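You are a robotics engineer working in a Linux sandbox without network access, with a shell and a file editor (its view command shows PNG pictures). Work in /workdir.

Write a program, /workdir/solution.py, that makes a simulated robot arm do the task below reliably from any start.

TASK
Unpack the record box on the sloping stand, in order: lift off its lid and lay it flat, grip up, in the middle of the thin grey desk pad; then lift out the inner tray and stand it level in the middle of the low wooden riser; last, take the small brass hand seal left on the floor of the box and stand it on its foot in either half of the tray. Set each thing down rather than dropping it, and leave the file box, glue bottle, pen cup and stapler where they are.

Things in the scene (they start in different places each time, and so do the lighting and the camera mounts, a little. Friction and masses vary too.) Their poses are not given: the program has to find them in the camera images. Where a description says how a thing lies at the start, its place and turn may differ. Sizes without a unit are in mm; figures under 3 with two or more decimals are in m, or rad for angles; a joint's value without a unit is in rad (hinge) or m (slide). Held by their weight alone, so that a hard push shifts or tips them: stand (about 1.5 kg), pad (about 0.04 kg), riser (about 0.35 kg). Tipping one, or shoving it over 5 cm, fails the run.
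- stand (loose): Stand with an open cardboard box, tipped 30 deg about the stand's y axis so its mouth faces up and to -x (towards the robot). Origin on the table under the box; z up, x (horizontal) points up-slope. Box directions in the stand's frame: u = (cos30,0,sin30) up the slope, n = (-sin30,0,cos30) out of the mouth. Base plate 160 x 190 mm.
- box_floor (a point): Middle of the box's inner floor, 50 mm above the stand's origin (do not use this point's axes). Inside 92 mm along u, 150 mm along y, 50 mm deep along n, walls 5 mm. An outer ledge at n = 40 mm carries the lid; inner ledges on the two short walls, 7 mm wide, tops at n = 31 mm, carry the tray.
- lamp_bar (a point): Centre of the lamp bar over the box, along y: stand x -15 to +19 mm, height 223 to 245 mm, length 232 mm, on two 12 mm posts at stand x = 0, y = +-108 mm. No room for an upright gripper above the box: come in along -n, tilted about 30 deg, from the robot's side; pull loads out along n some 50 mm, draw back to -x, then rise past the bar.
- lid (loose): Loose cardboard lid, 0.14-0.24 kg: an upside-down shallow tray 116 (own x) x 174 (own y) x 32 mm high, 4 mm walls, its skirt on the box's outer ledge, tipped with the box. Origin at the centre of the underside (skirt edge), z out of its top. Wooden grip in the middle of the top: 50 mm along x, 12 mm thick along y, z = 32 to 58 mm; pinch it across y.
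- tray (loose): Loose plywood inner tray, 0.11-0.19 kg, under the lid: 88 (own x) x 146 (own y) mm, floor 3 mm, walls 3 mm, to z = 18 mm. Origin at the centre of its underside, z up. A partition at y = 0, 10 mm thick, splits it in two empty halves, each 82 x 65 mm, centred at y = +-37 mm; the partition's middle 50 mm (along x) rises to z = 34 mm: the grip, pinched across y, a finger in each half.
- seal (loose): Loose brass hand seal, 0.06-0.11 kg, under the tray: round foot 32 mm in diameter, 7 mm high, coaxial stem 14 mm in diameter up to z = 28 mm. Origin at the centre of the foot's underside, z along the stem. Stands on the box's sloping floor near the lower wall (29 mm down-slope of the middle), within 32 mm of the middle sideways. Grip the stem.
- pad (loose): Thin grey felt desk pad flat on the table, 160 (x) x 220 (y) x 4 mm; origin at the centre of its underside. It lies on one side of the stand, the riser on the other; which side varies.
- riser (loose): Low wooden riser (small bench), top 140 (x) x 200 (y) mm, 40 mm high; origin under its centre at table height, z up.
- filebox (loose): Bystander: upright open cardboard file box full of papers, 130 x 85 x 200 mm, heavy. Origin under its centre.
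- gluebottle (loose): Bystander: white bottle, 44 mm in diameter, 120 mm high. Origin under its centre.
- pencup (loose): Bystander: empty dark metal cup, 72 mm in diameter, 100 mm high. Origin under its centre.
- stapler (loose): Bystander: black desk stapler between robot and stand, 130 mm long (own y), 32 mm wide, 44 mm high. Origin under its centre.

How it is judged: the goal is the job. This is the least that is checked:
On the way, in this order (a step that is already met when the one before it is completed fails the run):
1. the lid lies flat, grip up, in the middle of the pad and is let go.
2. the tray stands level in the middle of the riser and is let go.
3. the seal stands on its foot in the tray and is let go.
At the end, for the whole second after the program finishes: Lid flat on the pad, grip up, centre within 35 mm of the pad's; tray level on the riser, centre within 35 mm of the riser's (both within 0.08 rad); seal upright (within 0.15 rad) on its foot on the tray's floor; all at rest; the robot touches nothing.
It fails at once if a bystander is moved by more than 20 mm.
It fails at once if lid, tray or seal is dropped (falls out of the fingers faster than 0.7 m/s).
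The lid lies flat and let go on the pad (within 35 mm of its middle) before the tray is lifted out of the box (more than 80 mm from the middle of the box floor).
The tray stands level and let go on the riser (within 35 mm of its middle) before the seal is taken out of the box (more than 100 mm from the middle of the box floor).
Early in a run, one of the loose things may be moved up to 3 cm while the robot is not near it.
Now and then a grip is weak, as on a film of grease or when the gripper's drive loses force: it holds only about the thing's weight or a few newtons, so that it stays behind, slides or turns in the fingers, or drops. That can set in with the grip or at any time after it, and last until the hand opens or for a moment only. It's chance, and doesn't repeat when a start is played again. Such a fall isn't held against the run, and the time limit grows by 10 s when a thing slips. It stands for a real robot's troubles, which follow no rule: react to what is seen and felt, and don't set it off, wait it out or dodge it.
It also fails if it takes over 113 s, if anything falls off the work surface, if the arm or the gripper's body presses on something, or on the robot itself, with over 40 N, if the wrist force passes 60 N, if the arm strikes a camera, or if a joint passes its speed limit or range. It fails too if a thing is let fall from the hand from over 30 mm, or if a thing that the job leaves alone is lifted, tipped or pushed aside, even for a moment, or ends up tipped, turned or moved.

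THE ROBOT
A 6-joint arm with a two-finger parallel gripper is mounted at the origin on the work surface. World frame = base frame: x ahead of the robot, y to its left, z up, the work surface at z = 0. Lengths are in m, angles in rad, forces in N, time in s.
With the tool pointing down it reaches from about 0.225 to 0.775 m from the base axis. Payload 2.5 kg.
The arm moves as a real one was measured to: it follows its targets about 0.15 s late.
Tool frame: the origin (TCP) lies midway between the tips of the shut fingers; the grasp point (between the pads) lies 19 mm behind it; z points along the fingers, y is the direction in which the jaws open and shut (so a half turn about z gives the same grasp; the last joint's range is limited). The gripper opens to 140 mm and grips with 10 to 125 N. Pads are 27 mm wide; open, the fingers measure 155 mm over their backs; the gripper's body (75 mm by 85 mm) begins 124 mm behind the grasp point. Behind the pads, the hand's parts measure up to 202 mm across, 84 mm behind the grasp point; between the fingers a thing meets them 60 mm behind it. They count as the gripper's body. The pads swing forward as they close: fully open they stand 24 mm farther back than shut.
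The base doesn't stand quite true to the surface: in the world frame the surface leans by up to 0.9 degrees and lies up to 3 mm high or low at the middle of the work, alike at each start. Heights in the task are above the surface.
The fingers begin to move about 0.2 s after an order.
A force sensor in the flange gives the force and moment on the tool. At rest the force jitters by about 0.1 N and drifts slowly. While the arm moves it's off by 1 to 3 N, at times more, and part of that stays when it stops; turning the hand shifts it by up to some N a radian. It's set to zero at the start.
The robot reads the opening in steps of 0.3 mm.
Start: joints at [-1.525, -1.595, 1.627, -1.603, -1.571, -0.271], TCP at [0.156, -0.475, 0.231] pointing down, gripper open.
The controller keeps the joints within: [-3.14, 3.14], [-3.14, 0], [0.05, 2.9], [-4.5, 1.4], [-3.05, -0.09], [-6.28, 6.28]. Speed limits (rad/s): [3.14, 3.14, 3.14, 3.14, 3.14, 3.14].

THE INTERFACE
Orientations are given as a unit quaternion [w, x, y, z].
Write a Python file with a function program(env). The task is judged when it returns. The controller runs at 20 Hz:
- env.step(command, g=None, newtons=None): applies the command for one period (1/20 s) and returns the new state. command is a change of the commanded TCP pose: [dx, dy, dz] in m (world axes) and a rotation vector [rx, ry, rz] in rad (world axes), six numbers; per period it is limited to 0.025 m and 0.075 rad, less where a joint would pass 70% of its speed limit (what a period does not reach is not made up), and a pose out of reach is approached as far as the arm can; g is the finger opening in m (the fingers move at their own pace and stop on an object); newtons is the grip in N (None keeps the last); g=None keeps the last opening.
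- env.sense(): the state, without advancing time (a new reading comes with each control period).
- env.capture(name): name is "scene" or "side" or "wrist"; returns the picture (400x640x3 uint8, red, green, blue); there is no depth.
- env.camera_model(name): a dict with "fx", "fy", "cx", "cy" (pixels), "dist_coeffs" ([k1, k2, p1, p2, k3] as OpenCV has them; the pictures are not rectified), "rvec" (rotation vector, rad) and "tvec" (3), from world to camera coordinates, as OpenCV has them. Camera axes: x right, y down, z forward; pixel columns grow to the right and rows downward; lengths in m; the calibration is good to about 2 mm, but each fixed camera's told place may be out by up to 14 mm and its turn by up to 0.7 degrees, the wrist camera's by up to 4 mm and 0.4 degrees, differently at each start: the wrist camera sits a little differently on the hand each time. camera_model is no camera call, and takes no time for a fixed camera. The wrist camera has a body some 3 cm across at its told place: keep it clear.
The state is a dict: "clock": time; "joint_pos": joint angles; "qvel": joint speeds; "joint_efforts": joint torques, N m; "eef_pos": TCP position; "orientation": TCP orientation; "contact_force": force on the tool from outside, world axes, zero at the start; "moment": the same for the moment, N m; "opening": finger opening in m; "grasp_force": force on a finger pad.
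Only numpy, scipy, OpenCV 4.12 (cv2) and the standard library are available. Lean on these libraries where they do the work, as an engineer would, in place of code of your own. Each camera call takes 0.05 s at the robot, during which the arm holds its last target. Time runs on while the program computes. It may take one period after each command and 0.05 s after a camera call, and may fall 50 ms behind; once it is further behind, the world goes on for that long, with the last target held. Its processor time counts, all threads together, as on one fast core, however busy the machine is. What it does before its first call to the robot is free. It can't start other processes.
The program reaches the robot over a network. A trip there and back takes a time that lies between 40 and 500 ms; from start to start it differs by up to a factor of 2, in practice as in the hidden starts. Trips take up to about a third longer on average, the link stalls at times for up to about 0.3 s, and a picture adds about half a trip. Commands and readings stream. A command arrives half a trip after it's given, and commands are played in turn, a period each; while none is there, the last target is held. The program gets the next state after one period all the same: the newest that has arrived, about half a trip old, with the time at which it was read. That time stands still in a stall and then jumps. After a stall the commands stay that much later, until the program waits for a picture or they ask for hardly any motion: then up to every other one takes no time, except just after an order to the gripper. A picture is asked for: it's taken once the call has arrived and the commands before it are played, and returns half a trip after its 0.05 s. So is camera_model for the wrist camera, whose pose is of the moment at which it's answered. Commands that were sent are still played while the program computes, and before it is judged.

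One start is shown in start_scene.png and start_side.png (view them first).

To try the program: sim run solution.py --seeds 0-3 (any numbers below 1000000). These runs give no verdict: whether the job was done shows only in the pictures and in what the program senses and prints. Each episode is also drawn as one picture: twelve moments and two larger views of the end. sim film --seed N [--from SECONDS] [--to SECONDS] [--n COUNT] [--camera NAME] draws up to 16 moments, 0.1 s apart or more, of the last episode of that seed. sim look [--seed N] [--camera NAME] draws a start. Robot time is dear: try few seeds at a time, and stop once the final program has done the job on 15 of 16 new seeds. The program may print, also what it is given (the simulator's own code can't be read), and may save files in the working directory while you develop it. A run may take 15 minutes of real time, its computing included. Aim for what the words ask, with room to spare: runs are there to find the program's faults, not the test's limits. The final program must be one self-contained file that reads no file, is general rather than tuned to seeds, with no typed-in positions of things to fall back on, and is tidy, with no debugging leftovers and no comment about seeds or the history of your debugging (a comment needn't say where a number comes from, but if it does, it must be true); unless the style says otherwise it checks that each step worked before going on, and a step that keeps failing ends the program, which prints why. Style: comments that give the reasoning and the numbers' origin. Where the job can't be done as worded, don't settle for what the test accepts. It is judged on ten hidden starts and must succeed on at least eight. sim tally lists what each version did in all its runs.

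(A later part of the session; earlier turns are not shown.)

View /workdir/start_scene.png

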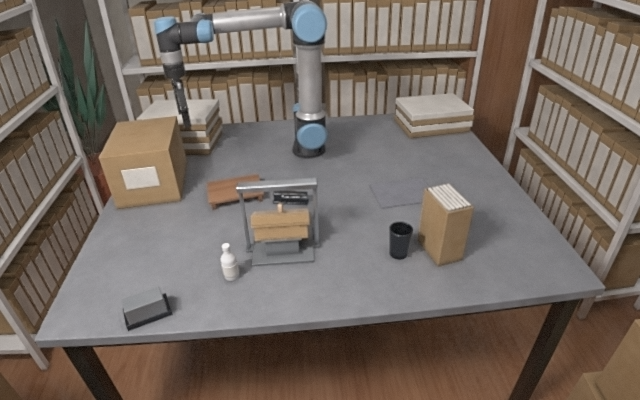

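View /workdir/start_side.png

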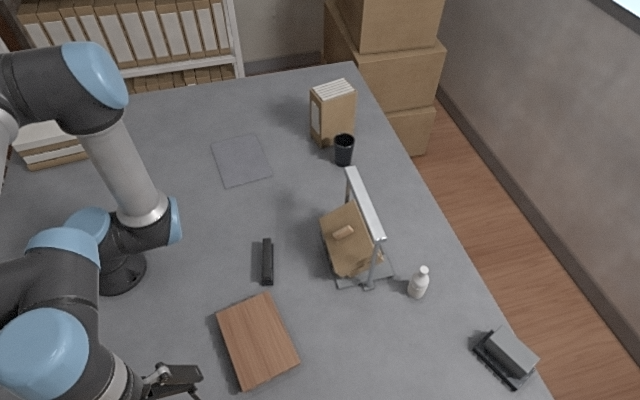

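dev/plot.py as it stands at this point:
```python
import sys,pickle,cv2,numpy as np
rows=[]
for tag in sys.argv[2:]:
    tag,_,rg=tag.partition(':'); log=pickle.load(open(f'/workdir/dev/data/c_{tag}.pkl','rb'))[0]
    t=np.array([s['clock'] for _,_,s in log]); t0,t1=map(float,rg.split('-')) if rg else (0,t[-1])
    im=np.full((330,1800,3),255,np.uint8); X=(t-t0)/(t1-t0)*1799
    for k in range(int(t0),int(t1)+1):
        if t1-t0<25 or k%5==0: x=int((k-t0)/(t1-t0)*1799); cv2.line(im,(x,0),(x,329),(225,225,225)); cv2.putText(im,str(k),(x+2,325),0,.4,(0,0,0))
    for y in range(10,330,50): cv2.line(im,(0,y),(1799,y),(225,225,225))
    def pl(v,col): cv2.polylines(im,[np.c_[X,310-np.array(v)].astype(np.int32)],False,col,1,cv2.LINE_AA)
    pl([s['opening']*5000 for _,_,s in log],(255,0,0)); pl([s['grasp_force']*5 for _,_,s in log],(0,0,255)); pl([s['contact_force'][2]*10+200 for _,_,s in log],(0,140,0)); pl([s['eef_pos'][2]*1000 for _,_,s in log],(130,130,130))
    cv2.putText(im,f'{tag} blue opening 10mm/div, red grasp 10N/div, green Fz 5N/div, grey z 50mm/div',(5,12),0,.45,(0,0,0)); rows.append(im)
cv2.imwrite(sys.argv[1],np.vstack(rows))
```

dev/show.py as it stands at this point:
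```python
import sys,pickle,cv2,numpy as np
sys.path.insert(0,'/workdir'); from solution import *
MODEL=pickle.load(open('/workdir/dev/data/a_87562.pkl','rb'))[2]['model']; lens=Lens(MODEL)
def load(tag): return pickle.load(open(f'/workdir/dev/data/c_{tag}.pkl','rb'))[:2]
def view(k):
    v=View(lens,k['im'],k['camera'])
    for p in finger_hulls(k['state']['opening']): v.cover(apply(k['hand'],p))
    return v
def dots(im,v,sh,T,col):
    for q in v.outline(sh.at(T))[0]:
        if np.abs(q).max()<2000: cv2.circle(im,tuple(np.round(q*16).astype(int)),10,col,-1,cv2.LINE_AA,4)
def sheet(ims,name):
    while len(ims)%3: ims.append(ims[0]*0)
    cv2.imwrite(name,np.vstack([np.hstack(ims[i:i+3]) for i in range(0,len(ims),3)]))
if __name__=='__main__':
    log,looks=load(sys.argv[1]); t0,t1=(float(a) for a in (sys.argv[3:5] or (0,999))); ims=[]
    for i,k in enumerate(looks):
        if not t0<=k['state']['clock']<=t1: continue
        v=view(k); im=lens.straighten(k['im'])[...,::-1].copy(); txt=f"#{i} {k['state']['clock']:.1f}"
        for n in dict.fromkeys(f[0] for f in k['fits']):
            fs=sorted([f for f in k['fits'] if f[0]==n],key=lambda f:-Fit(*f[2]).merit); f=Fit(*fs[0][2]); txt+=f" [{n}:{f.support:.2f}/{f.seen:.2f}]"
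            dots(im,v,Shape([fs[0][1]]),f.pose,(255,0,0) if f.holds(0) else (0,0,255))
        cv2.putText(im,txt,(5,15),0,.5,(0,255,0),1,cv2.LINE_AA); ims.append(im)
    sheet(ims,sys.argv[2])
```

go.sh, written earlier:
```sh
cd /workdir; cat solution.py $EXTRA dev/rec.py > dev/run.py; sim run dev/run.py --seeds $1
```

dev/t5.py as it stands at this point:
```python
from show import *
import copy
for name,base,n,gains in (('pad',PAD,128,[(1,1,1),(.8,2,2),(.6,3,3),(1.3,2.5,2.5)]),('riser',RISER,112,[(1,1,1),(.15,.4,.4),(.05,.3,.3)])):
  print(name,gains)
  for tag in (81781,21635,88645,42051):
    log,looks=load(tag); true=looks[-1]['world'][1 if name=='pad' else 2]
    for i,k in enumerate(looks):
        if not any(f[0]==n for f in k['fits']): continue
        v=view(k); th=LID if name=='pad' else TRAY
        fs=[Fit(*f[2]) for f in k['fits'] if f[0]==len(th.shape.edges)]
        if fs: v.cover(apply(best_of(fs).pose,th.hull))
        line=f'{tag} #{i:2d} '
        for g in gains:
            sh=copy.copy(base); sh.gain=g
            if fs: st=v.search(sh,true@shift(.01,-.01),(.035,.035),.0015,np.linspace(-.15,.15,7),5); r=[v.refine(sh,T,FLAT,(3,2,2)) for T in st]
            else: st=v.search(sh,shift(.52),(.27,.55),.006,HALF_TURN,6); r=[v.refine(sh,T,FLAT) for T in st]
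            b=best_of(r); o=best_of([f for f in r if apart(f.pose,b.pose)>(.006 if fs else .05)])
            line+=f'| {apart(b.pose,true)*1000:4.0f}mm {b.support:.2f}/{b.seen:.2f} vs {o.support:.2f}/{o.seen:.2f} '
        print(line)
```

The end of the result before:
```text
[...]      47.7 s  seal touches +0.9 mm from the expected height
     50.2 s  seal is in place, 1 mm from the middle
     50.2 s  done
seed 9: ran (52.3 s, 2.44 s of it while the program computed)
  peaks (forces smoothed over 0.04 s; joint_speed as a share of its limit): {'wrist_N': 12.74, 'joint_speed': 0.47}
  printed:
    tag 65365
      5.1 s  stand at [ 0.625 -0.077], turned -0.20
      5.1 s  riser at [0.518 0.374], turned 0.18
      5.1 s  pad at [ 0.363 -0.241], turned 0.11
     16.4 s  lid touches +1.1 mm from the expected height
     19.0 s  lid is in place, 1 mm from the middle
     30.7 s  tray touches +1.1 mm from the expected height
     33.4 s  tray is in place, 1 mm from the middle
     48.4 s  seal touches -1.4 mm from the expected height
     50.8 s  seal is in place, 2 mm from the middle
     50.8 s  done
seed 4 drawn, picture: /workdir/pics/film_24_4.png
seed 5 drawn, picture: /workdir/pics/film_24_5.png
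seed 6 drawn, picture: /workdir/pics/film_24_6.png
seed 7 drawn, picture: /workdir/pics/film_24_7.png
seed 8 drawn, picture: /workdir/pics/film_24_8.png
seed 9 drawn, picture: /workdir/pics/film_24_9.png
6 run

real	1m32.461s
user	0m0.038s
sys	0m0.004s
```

```bash
cd /workdir; python3 dev/plot.py m1.png 42943 42943:24-32 64682 19094 73919 67892 65365; python3 dev/show.py 42943 m2.png 20 70
```

View /workdir/m1.png

View /workdir/m2.png

View /workdir/pics/film_24_7.png

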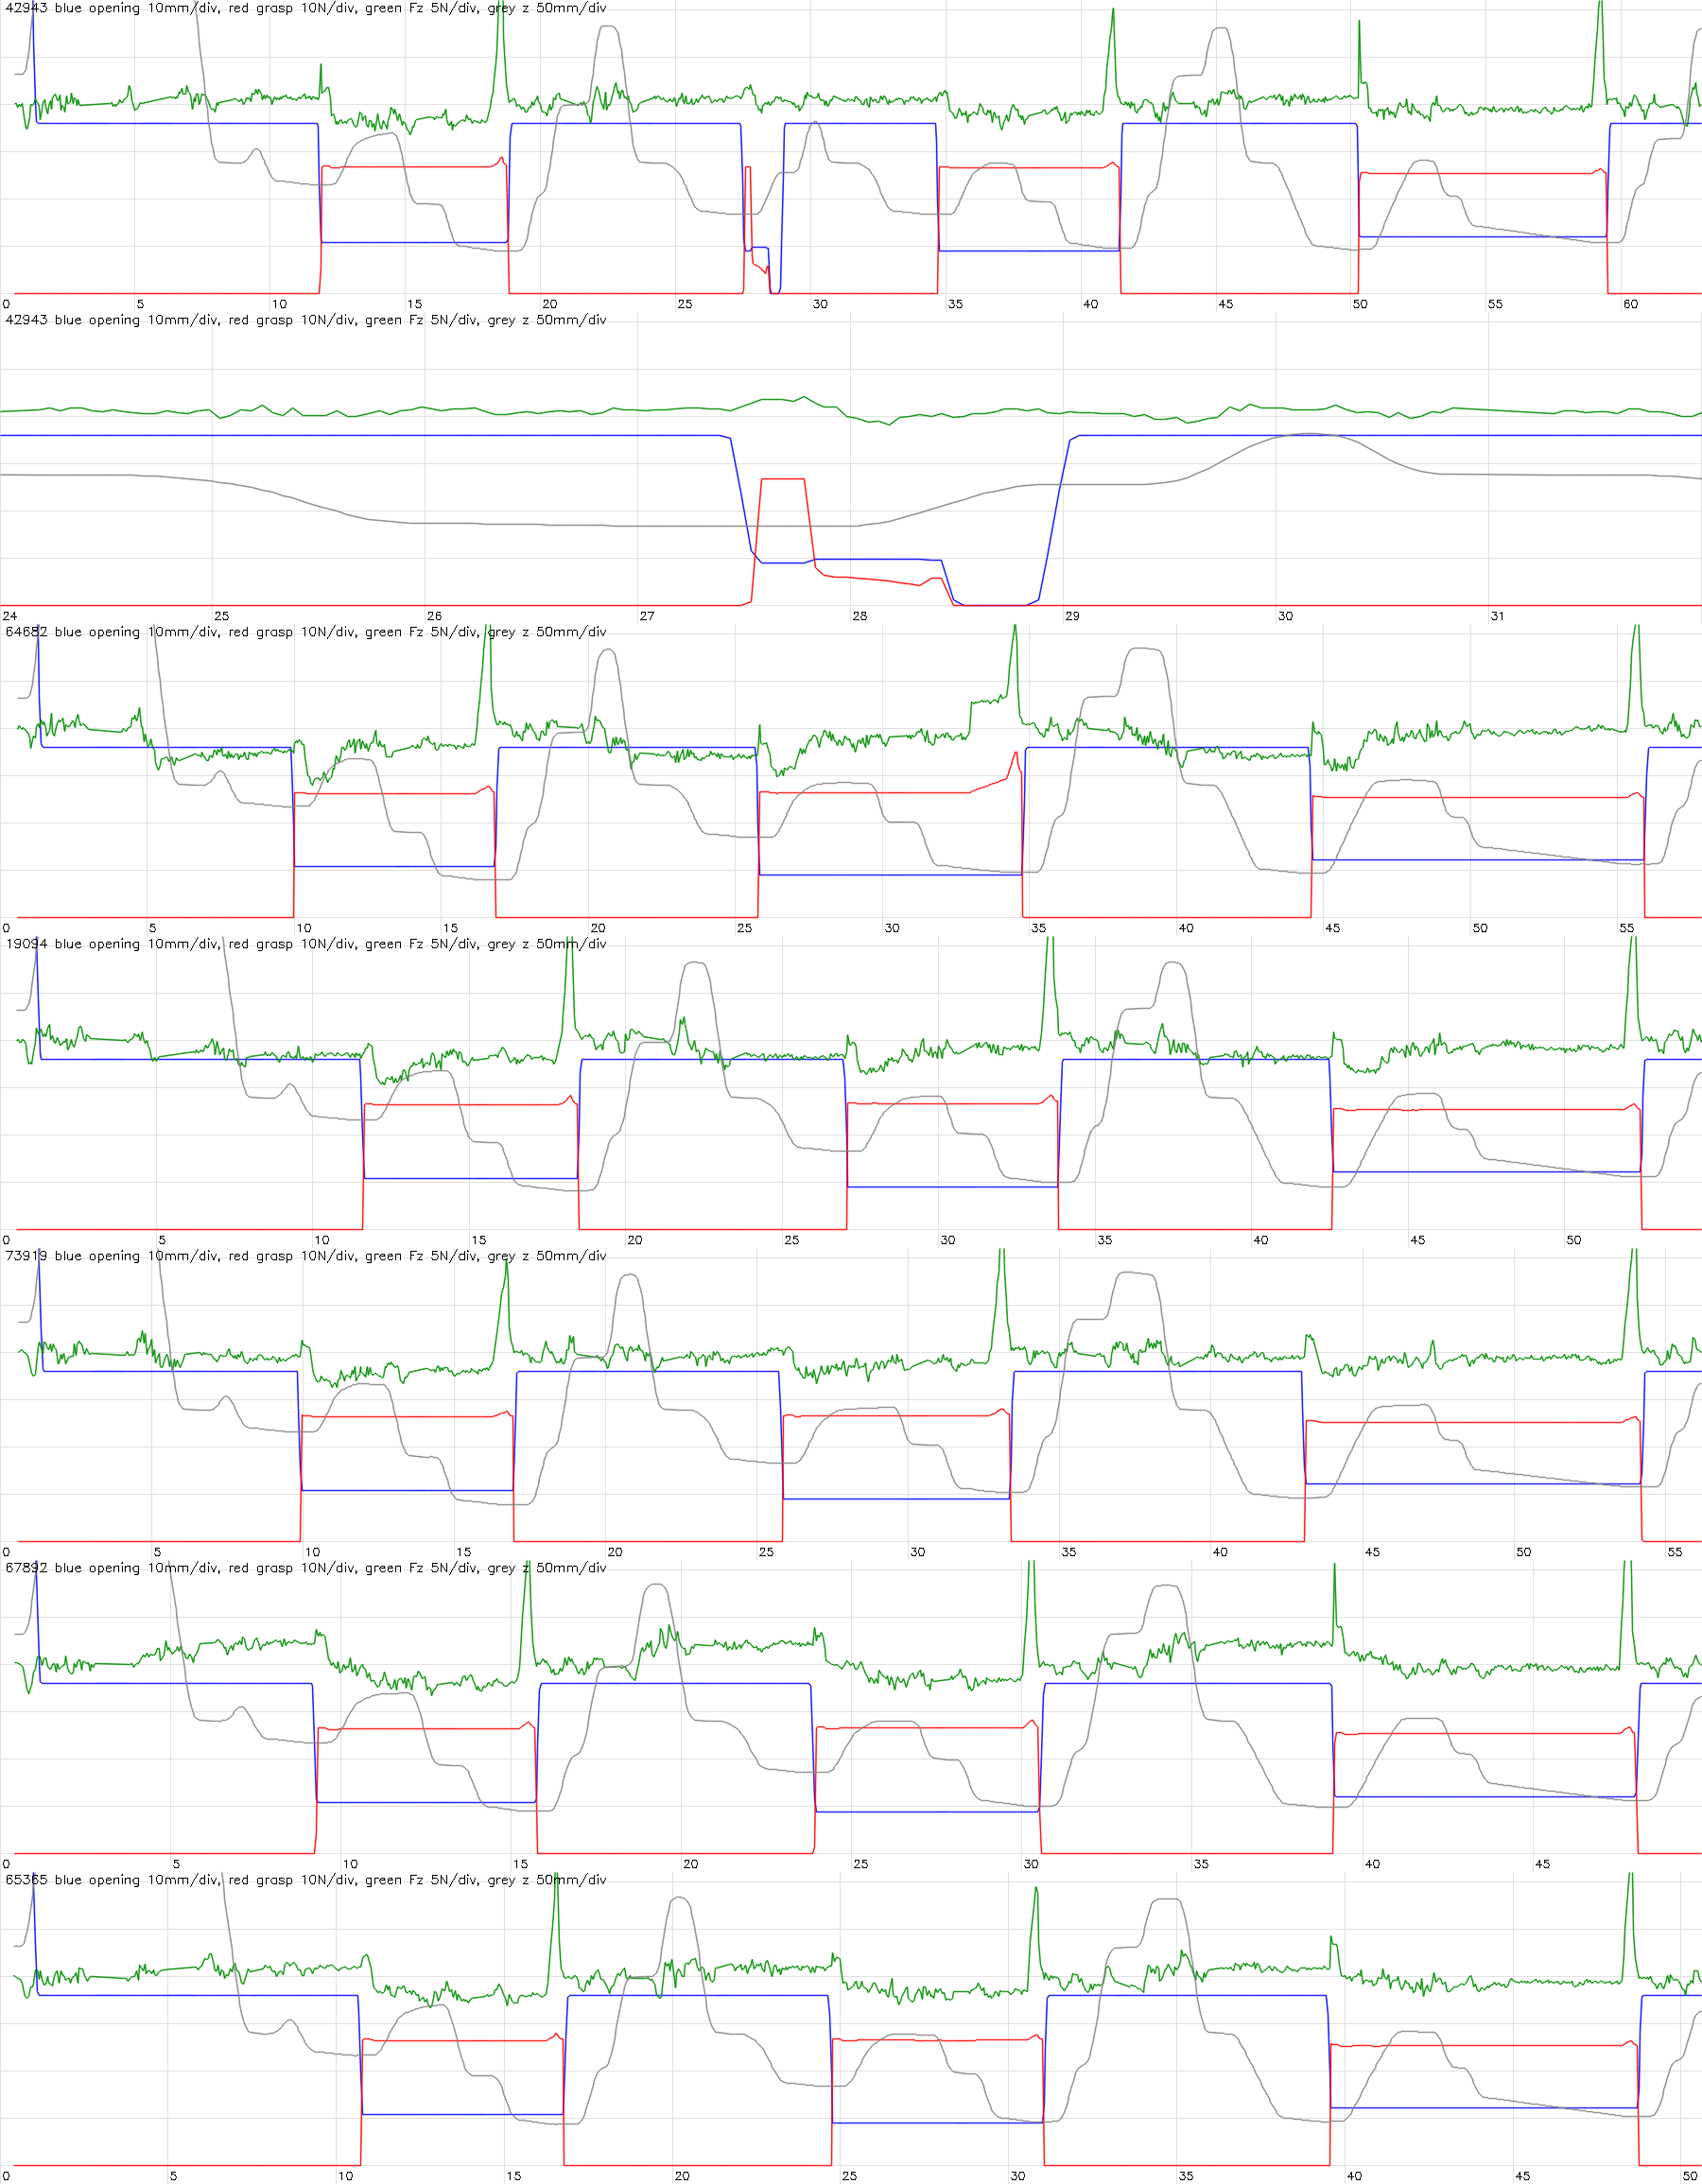

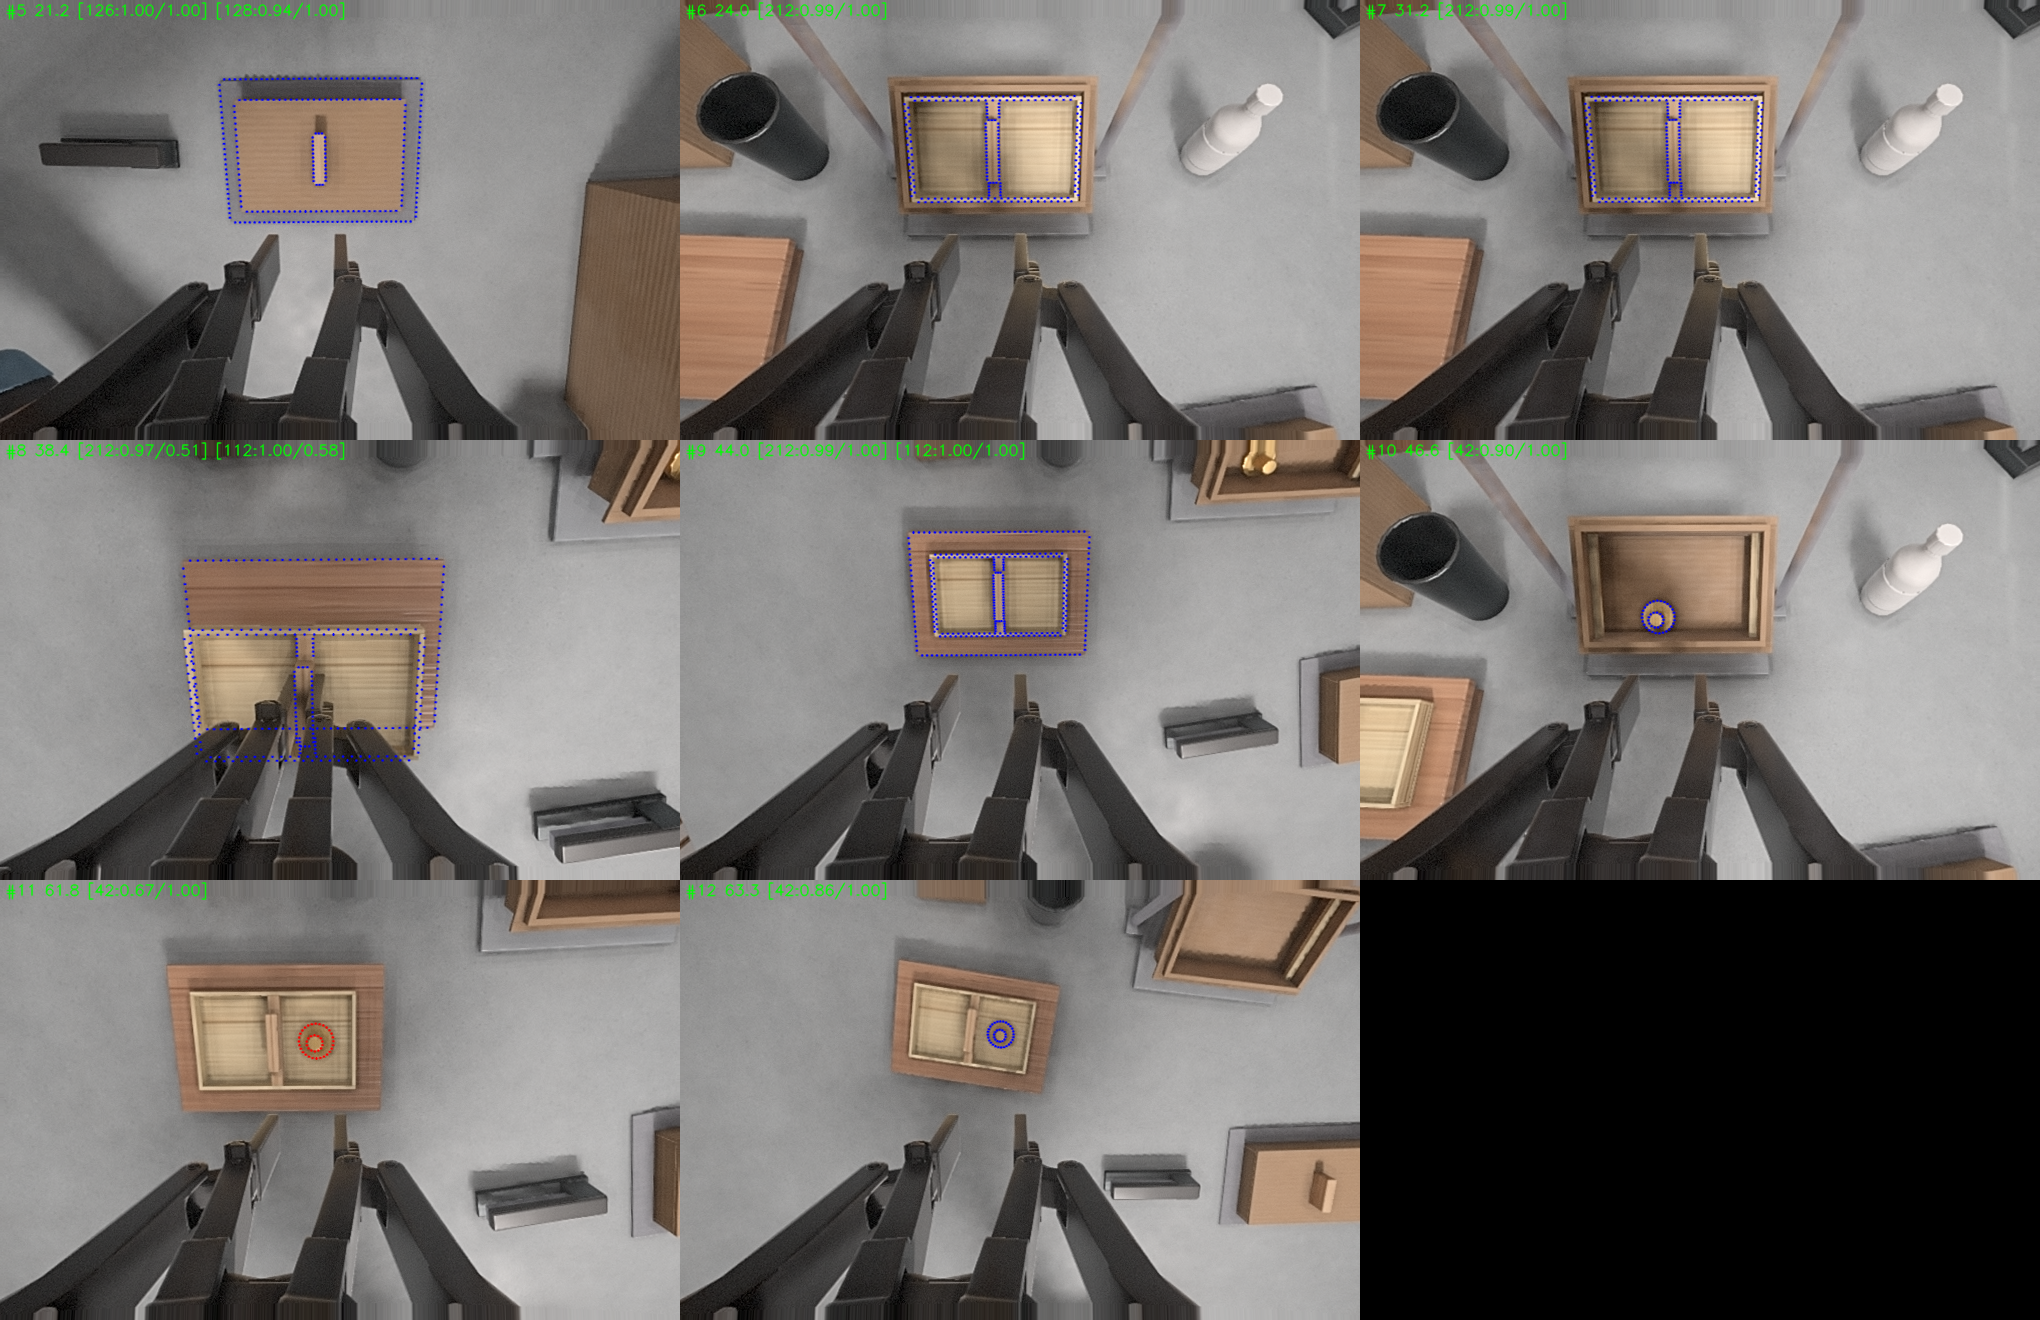

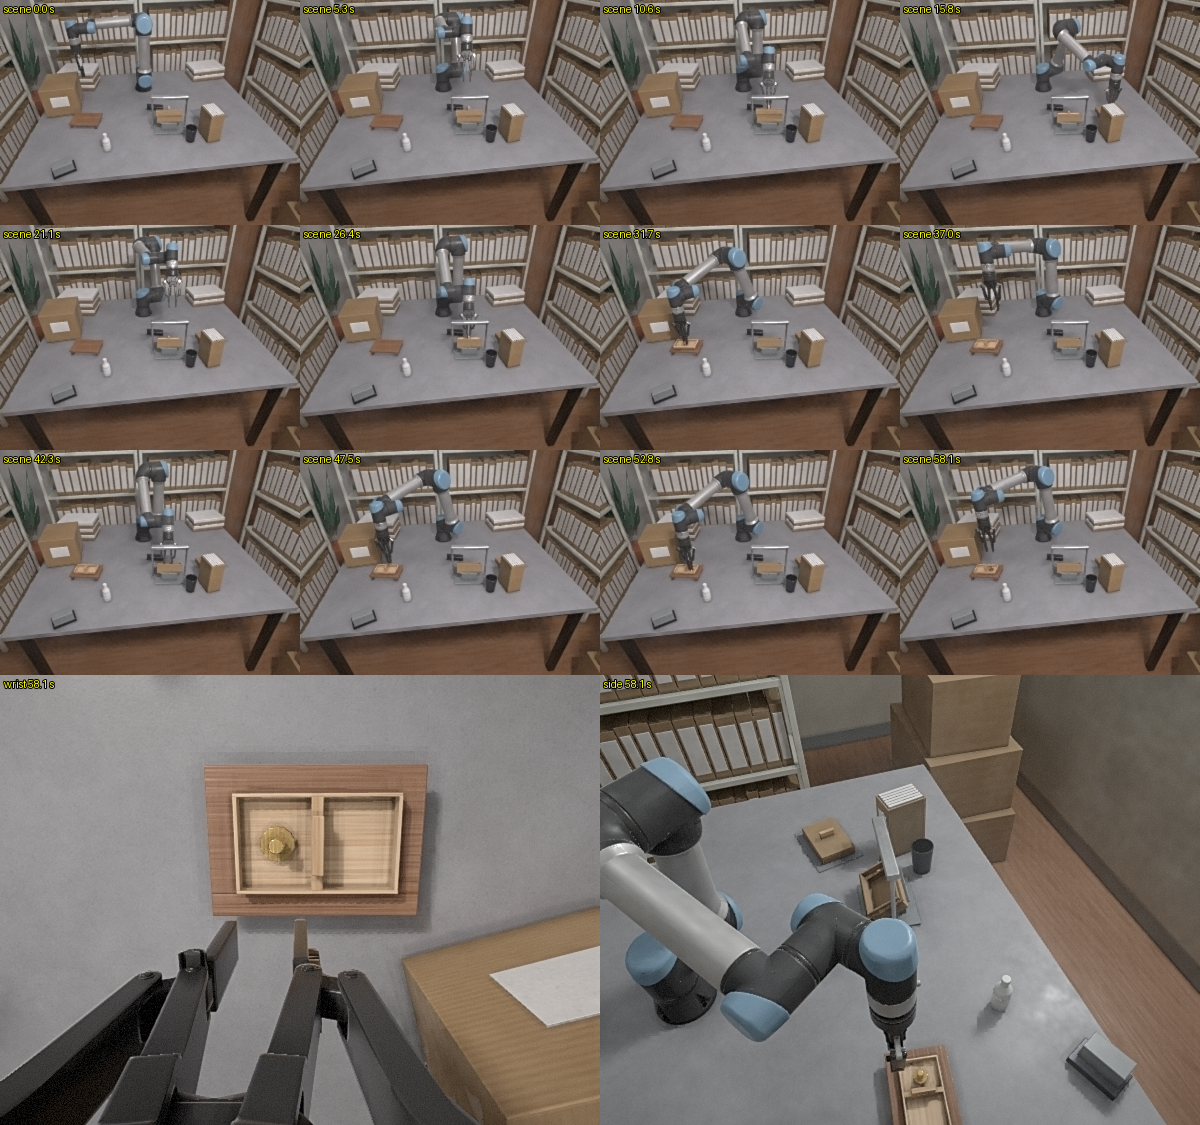

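```bash
cd /workdir; cat > dev/t6.py <<'E'
from show import *
import glob
rows=[[],[],[],[]]
for f in sorted(glob.glob('data/c_*.pkl')):
    log,looks=load(f[7:-4]); ks=[k for k in looks if any(x[0]==42 for x in k['fits'])][:2]
    for j,k in enumerate(ks):
        v=view(k); b=best_of(Fit(*x[2]) for x in k['fits'] if x[0]==42); c=v.project(apply(b.pose,[[0,0,.007]]))[0].round().astype(int)
        im=cv2.resize(lens.straighten(k['im'])[c[1]-25:c[1]+25,c[0]-25:c[0]+25,::-1],None,fx=4,fy=4,interpolation=cv2.INTER_CUBIC); rows[2*j].append(im.copy())
        for q in v.outline(SEAL.shape.at(b.pose))[0]: cv2.circle(im,tuple(np.round(((q-c+25)*4+1.5)*16).astype(int)),16,(255,0,0),-1,cv2.LINE_AA,4)
        cv2.putText(im,f'{b.support:.2f}',(3,15),0,.5,(0,255,0)); rows[2*j+1].append(im)
cv2.imwrite('../m1.png',np.vstack([np.hstack(r) for r in rows]))
E
(cd dev; python3 t6.py)
cat > dev/drop.py <<'E'

import os
_D={'plan':dict(PLAN),'t':None}
_st0=Robot.step
def _drop(self,target=None):
    th=self.load
    if th and th.name in _D['plan']:
        _D['t']=(_D['t'] or 0)+1
        n=round(_D['plan'][th.name]*20)
        if _D['t']==n: self.opening=th.thickness+.001; print('   [test] letting go of',th.name,self.hand[:3,3].round(3))
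        if _D['t']==n+7: self.opening=0.; del _D['plan'][th.name]; _D['t']=None
    _st0(self,target)
Robot.step=_drop
E
echo "PLAN={'lid':1.9,'tray':1.9,'seal':2.2}" > dev/plan.py; EXTRA="dev/plan.py dev/drop.py" bash dev/go.sh 9
```

View /workdir/m1.png

```text
seed 9: ran (70.62 s, 3.46 s of it while the program computed)
  peaks (forces smoothed over 0.04 s; joint_speed as a share of its limit): {'wrist_N': 10.55, 'joint_speed': 0.47}
  printed:
    tag 65365
      5.0 s  stand at [ 0.625 -0.077], turned -0.20
      5.0 s  riser at [0.518 0.374], turned 0.18
      5.0 s  pad at [ 0.363 -0.241], turned 0.11
       [test] letting go of lid [ 0.469 -0.092  0.165]
     13.3 s  the lid slipped out of the fingers
     25.2 s  lid touches +1.1 mm from the expected height
     27.8 s  lid is in place, 0 mm from the middle
       [test] letting go of tray [ 0.502 -0.002  0.137]
     36.2 s  the tray slipped out of the fingers
     48.8 s  tray touches +1.1 mm from the expected height
     51.5 s  tray is in place, 1 mm from the middle
       [test] letting go of seal [0.51  0.031 0.14 ]
     60.6 s  the seal slipped out of the fingers
     69.1 s  stopped: the seal fell, and is nowhere to be seen with its grip up
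seed 9 drawn, picture: /workdir/pics/film_25_9.png
1 run
```

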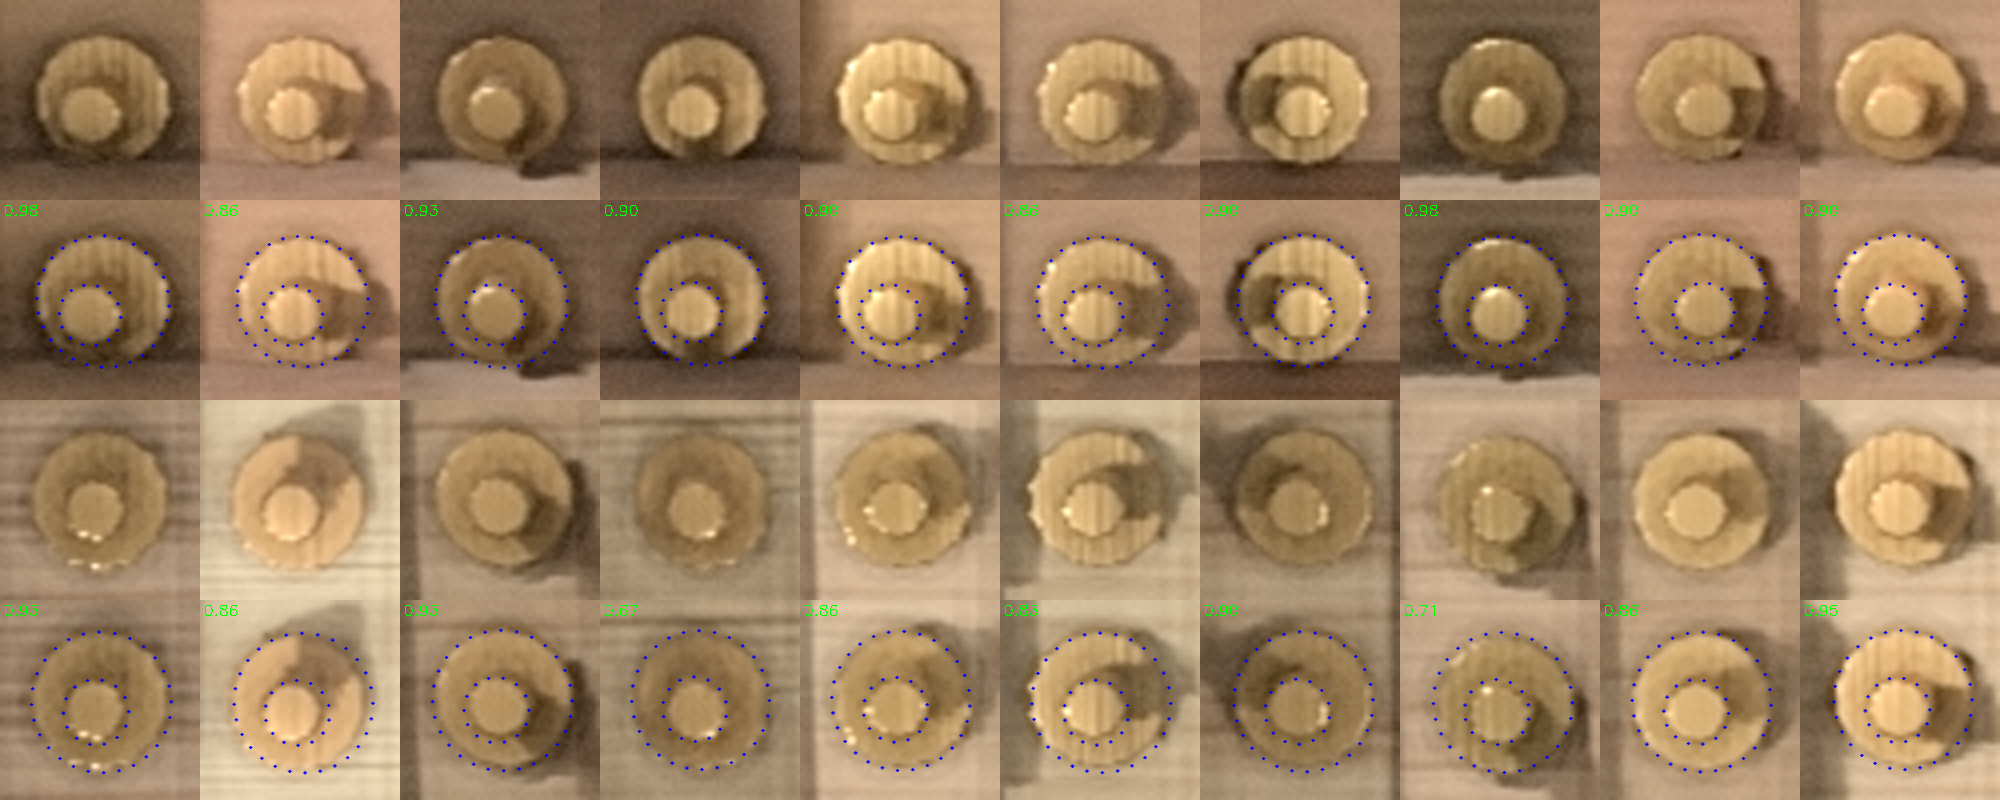

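```bash
cd /workdir; python3 dev/show.py 65365 m1.png 60 80; python3 dev/show.py 65365 m2.png 13 46; sim film --seed 9 --from 60 --to 61.5 --n 12 --camera side
```

View /workdir/m1.png

View /workdir/m2.png

```text
picture: /workdir/pics/part_0_9.png
```

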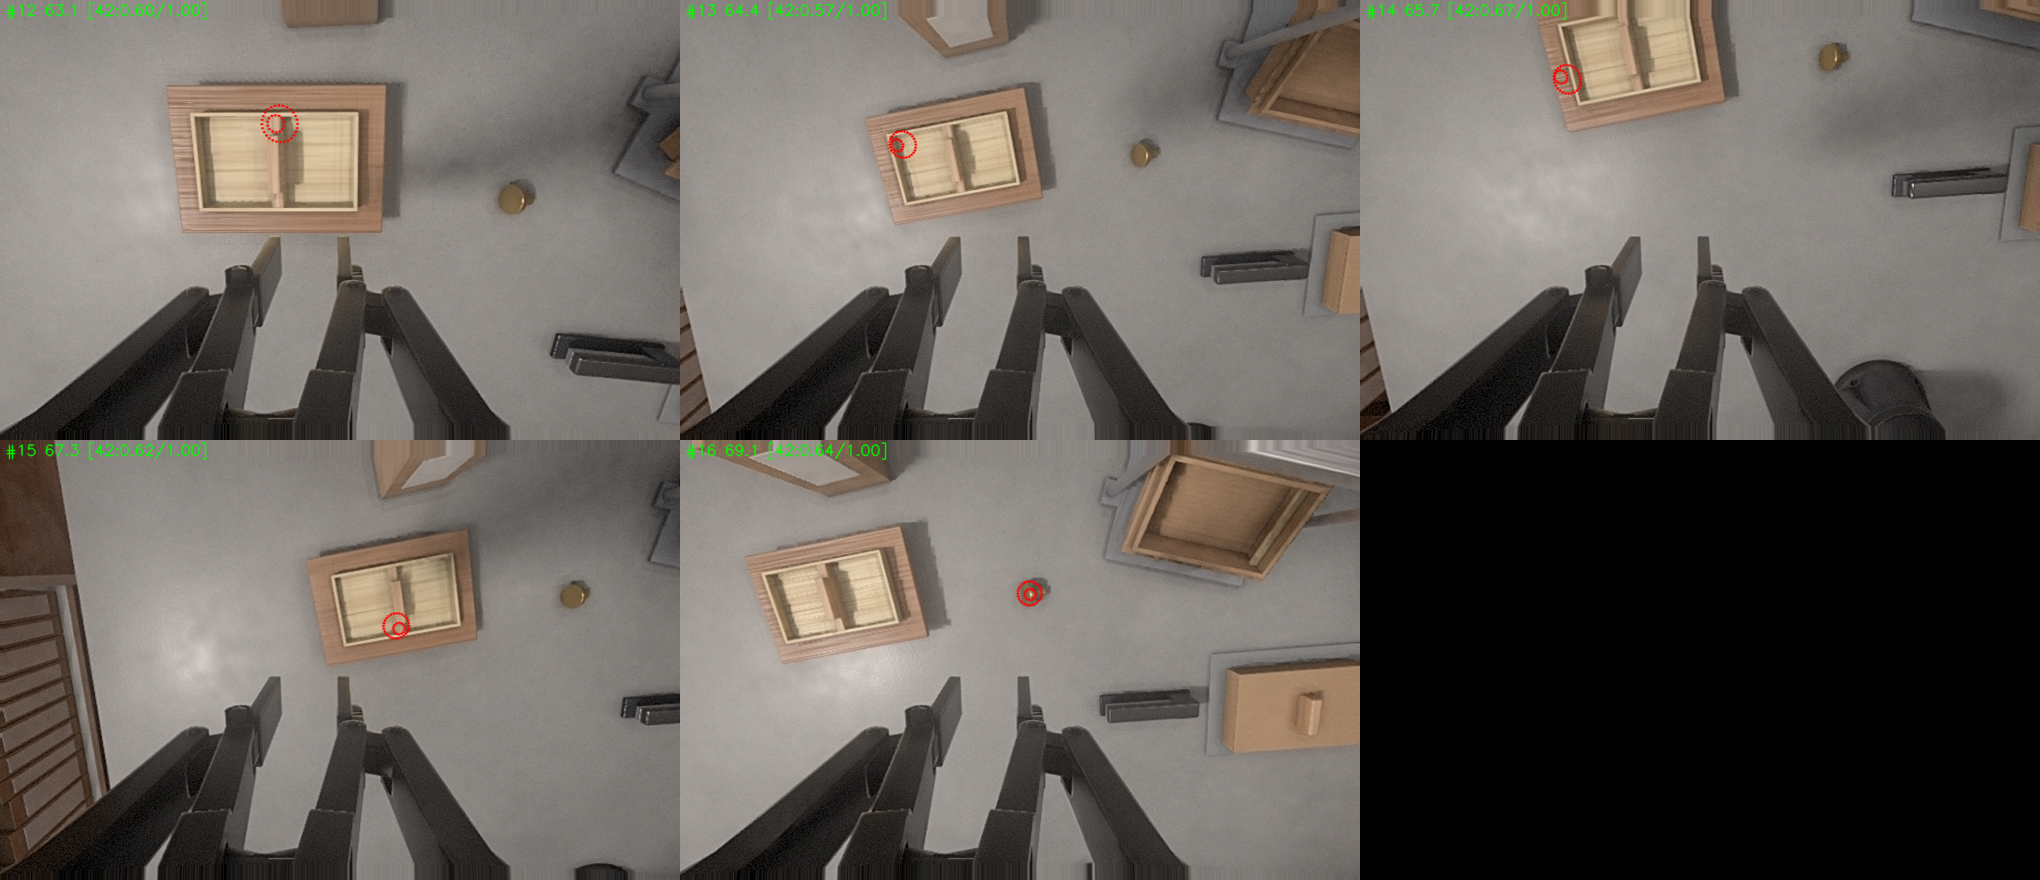

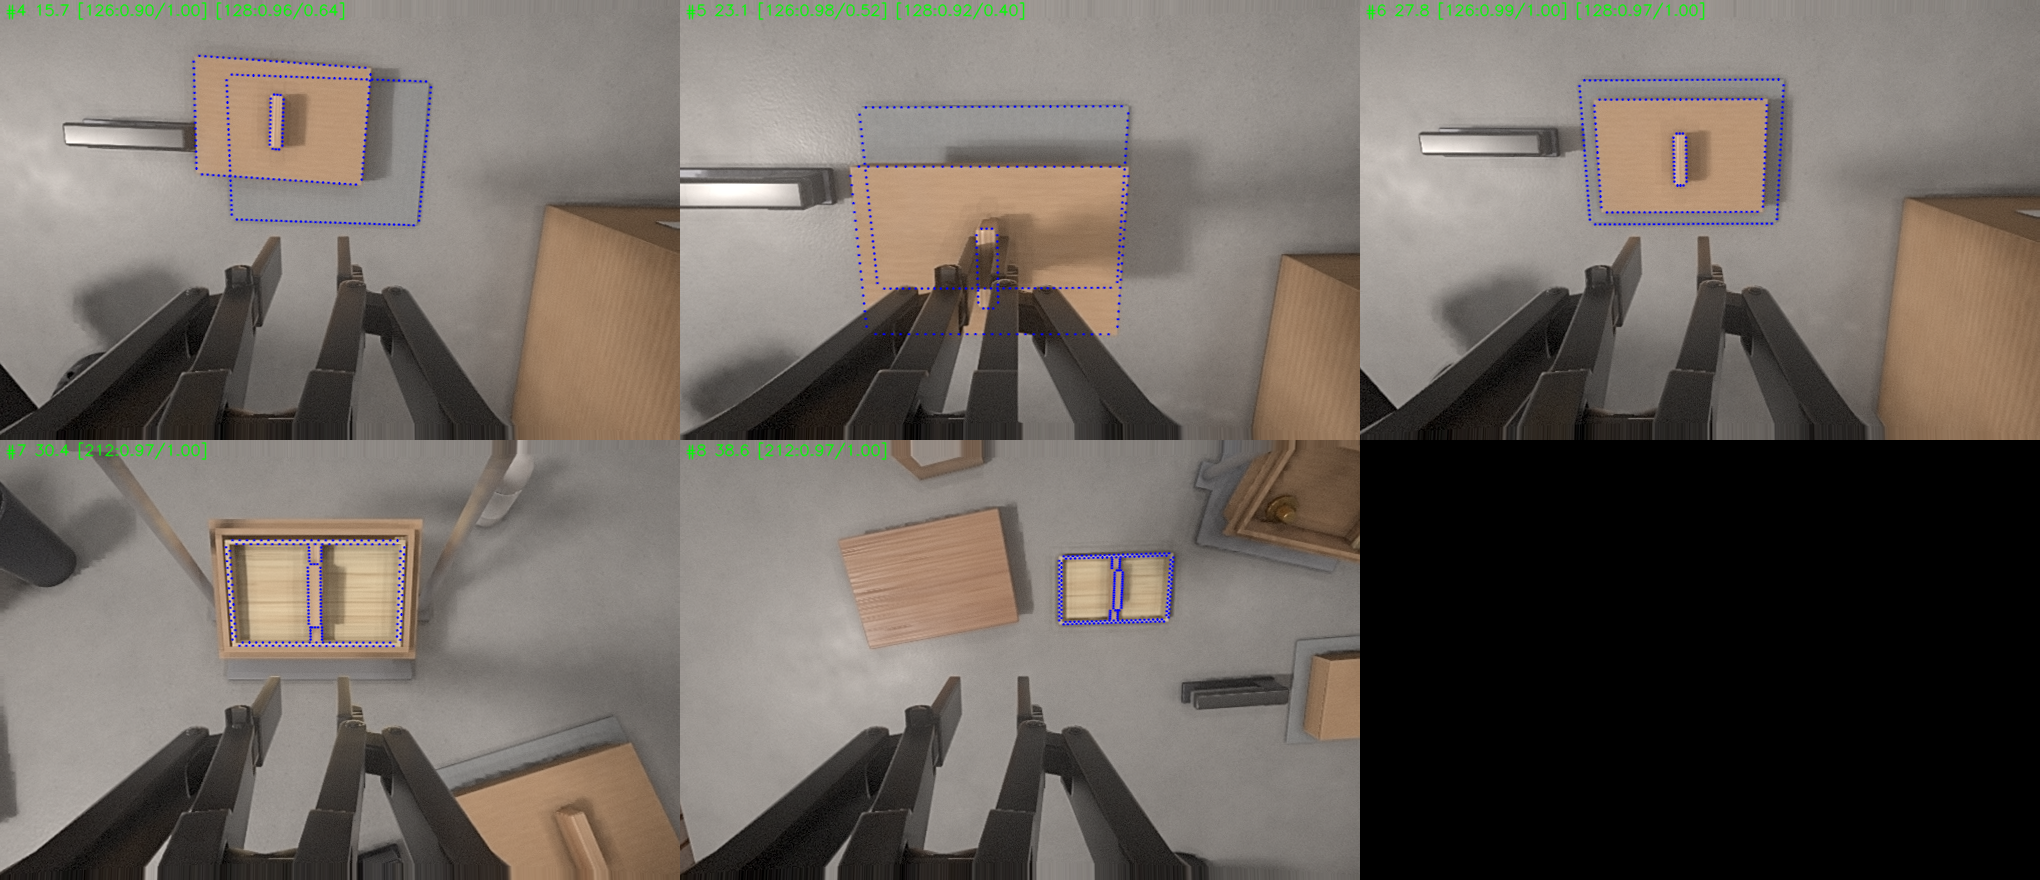

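```bash
cd /workdir; cp dev/data/c_65365.pkl dev/data/c_drop1.pkl; cat > dev/t7.py <<'E'
from show import *
import glob
ims=[]
def yel(v):
    L,a,b=cv2.split(cv2.GaussianBlur(v.lab,(0,0),1.5)); return (b-.6*a)/(L+16)
for f in sorted(glob.glob('data/c_[0-9]*.pkl')):
    log,looks=load(f[7:-4]); ks=[k for k in looks if any(x[0]==42 for x in k['fits'])][:2]
    for j,k in enumerate(ks):
        v=view(k); b=best_of(Fit(*x[2]) for x in k['fits'] if x[0]==42); Y=yel(v)
        rd=lambda d: cv2.remap(Y,np.float32(v.project(apply(b.pose,circle(d,7,16)[:,:3])))[None],None,1)[0]
        i,o=rd(22),rd(44); print(f[7:-4],j,f'in {np.percentile(i,20):.2f} {np.median(i):.2f} out {np.median(o):.2f} {np.percentile(o,85):.2f}')
        ims.append(np.clip((Y[40:260,180:560]-.1)*600,0,255).astype(np.uint8))
cv2.imwrite('../m1.png',np.vstack([np.hstack(ims[i:i+4]) for i in range(0,20,4)]))
E
cd dev; python3 t7.py
```

View /workdir/m1.png

```text
19094 0 in 0.36 0.36 out 0.24 0.25
19094 1 in 0.35 0.36 out 0.19 0.19
21635 0 in 0.30 0.30 out 0.19 0.20
21635 1 in 0.28 0.30 out 0.19 0.20
42051 0 in 0.35 0.35 out 0.21 0.22
42051 1 in 0.35 0.35 out 0.21 0.23
42943 0 in 0.35 0.35 out 0.20 0.21
42943 1 in 0.35 0.35 out 0.22 0.22
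64682 0 in 0.35 0.36 out 0.23 0.26
64682 1 in 0.37 0.37 out 0.19 0.20
65365 0 in 0.34 0.34 out 0.20 0.22
65365 1 in 0.19 0.21 out 0.19 0.21
67892 0 in 0.35 0.36 out 0.20 0.23
67892 1 in 0.36 0.37 out 0.22 0.24
73919 0 in 0.37 0.38 out 0.24 0.25
73919 1 in 0.37 0.37 out 0.18 0.20
81781 0 in 0.35 0.36 out 0.20 0.21
81781 1 in 0.35 0.35 out 0.21 0.22
88645 0 in 0.35 0.35 out 0.22 0.24
88645 1 in 0.34 0.34 out 0.20 0.23
```

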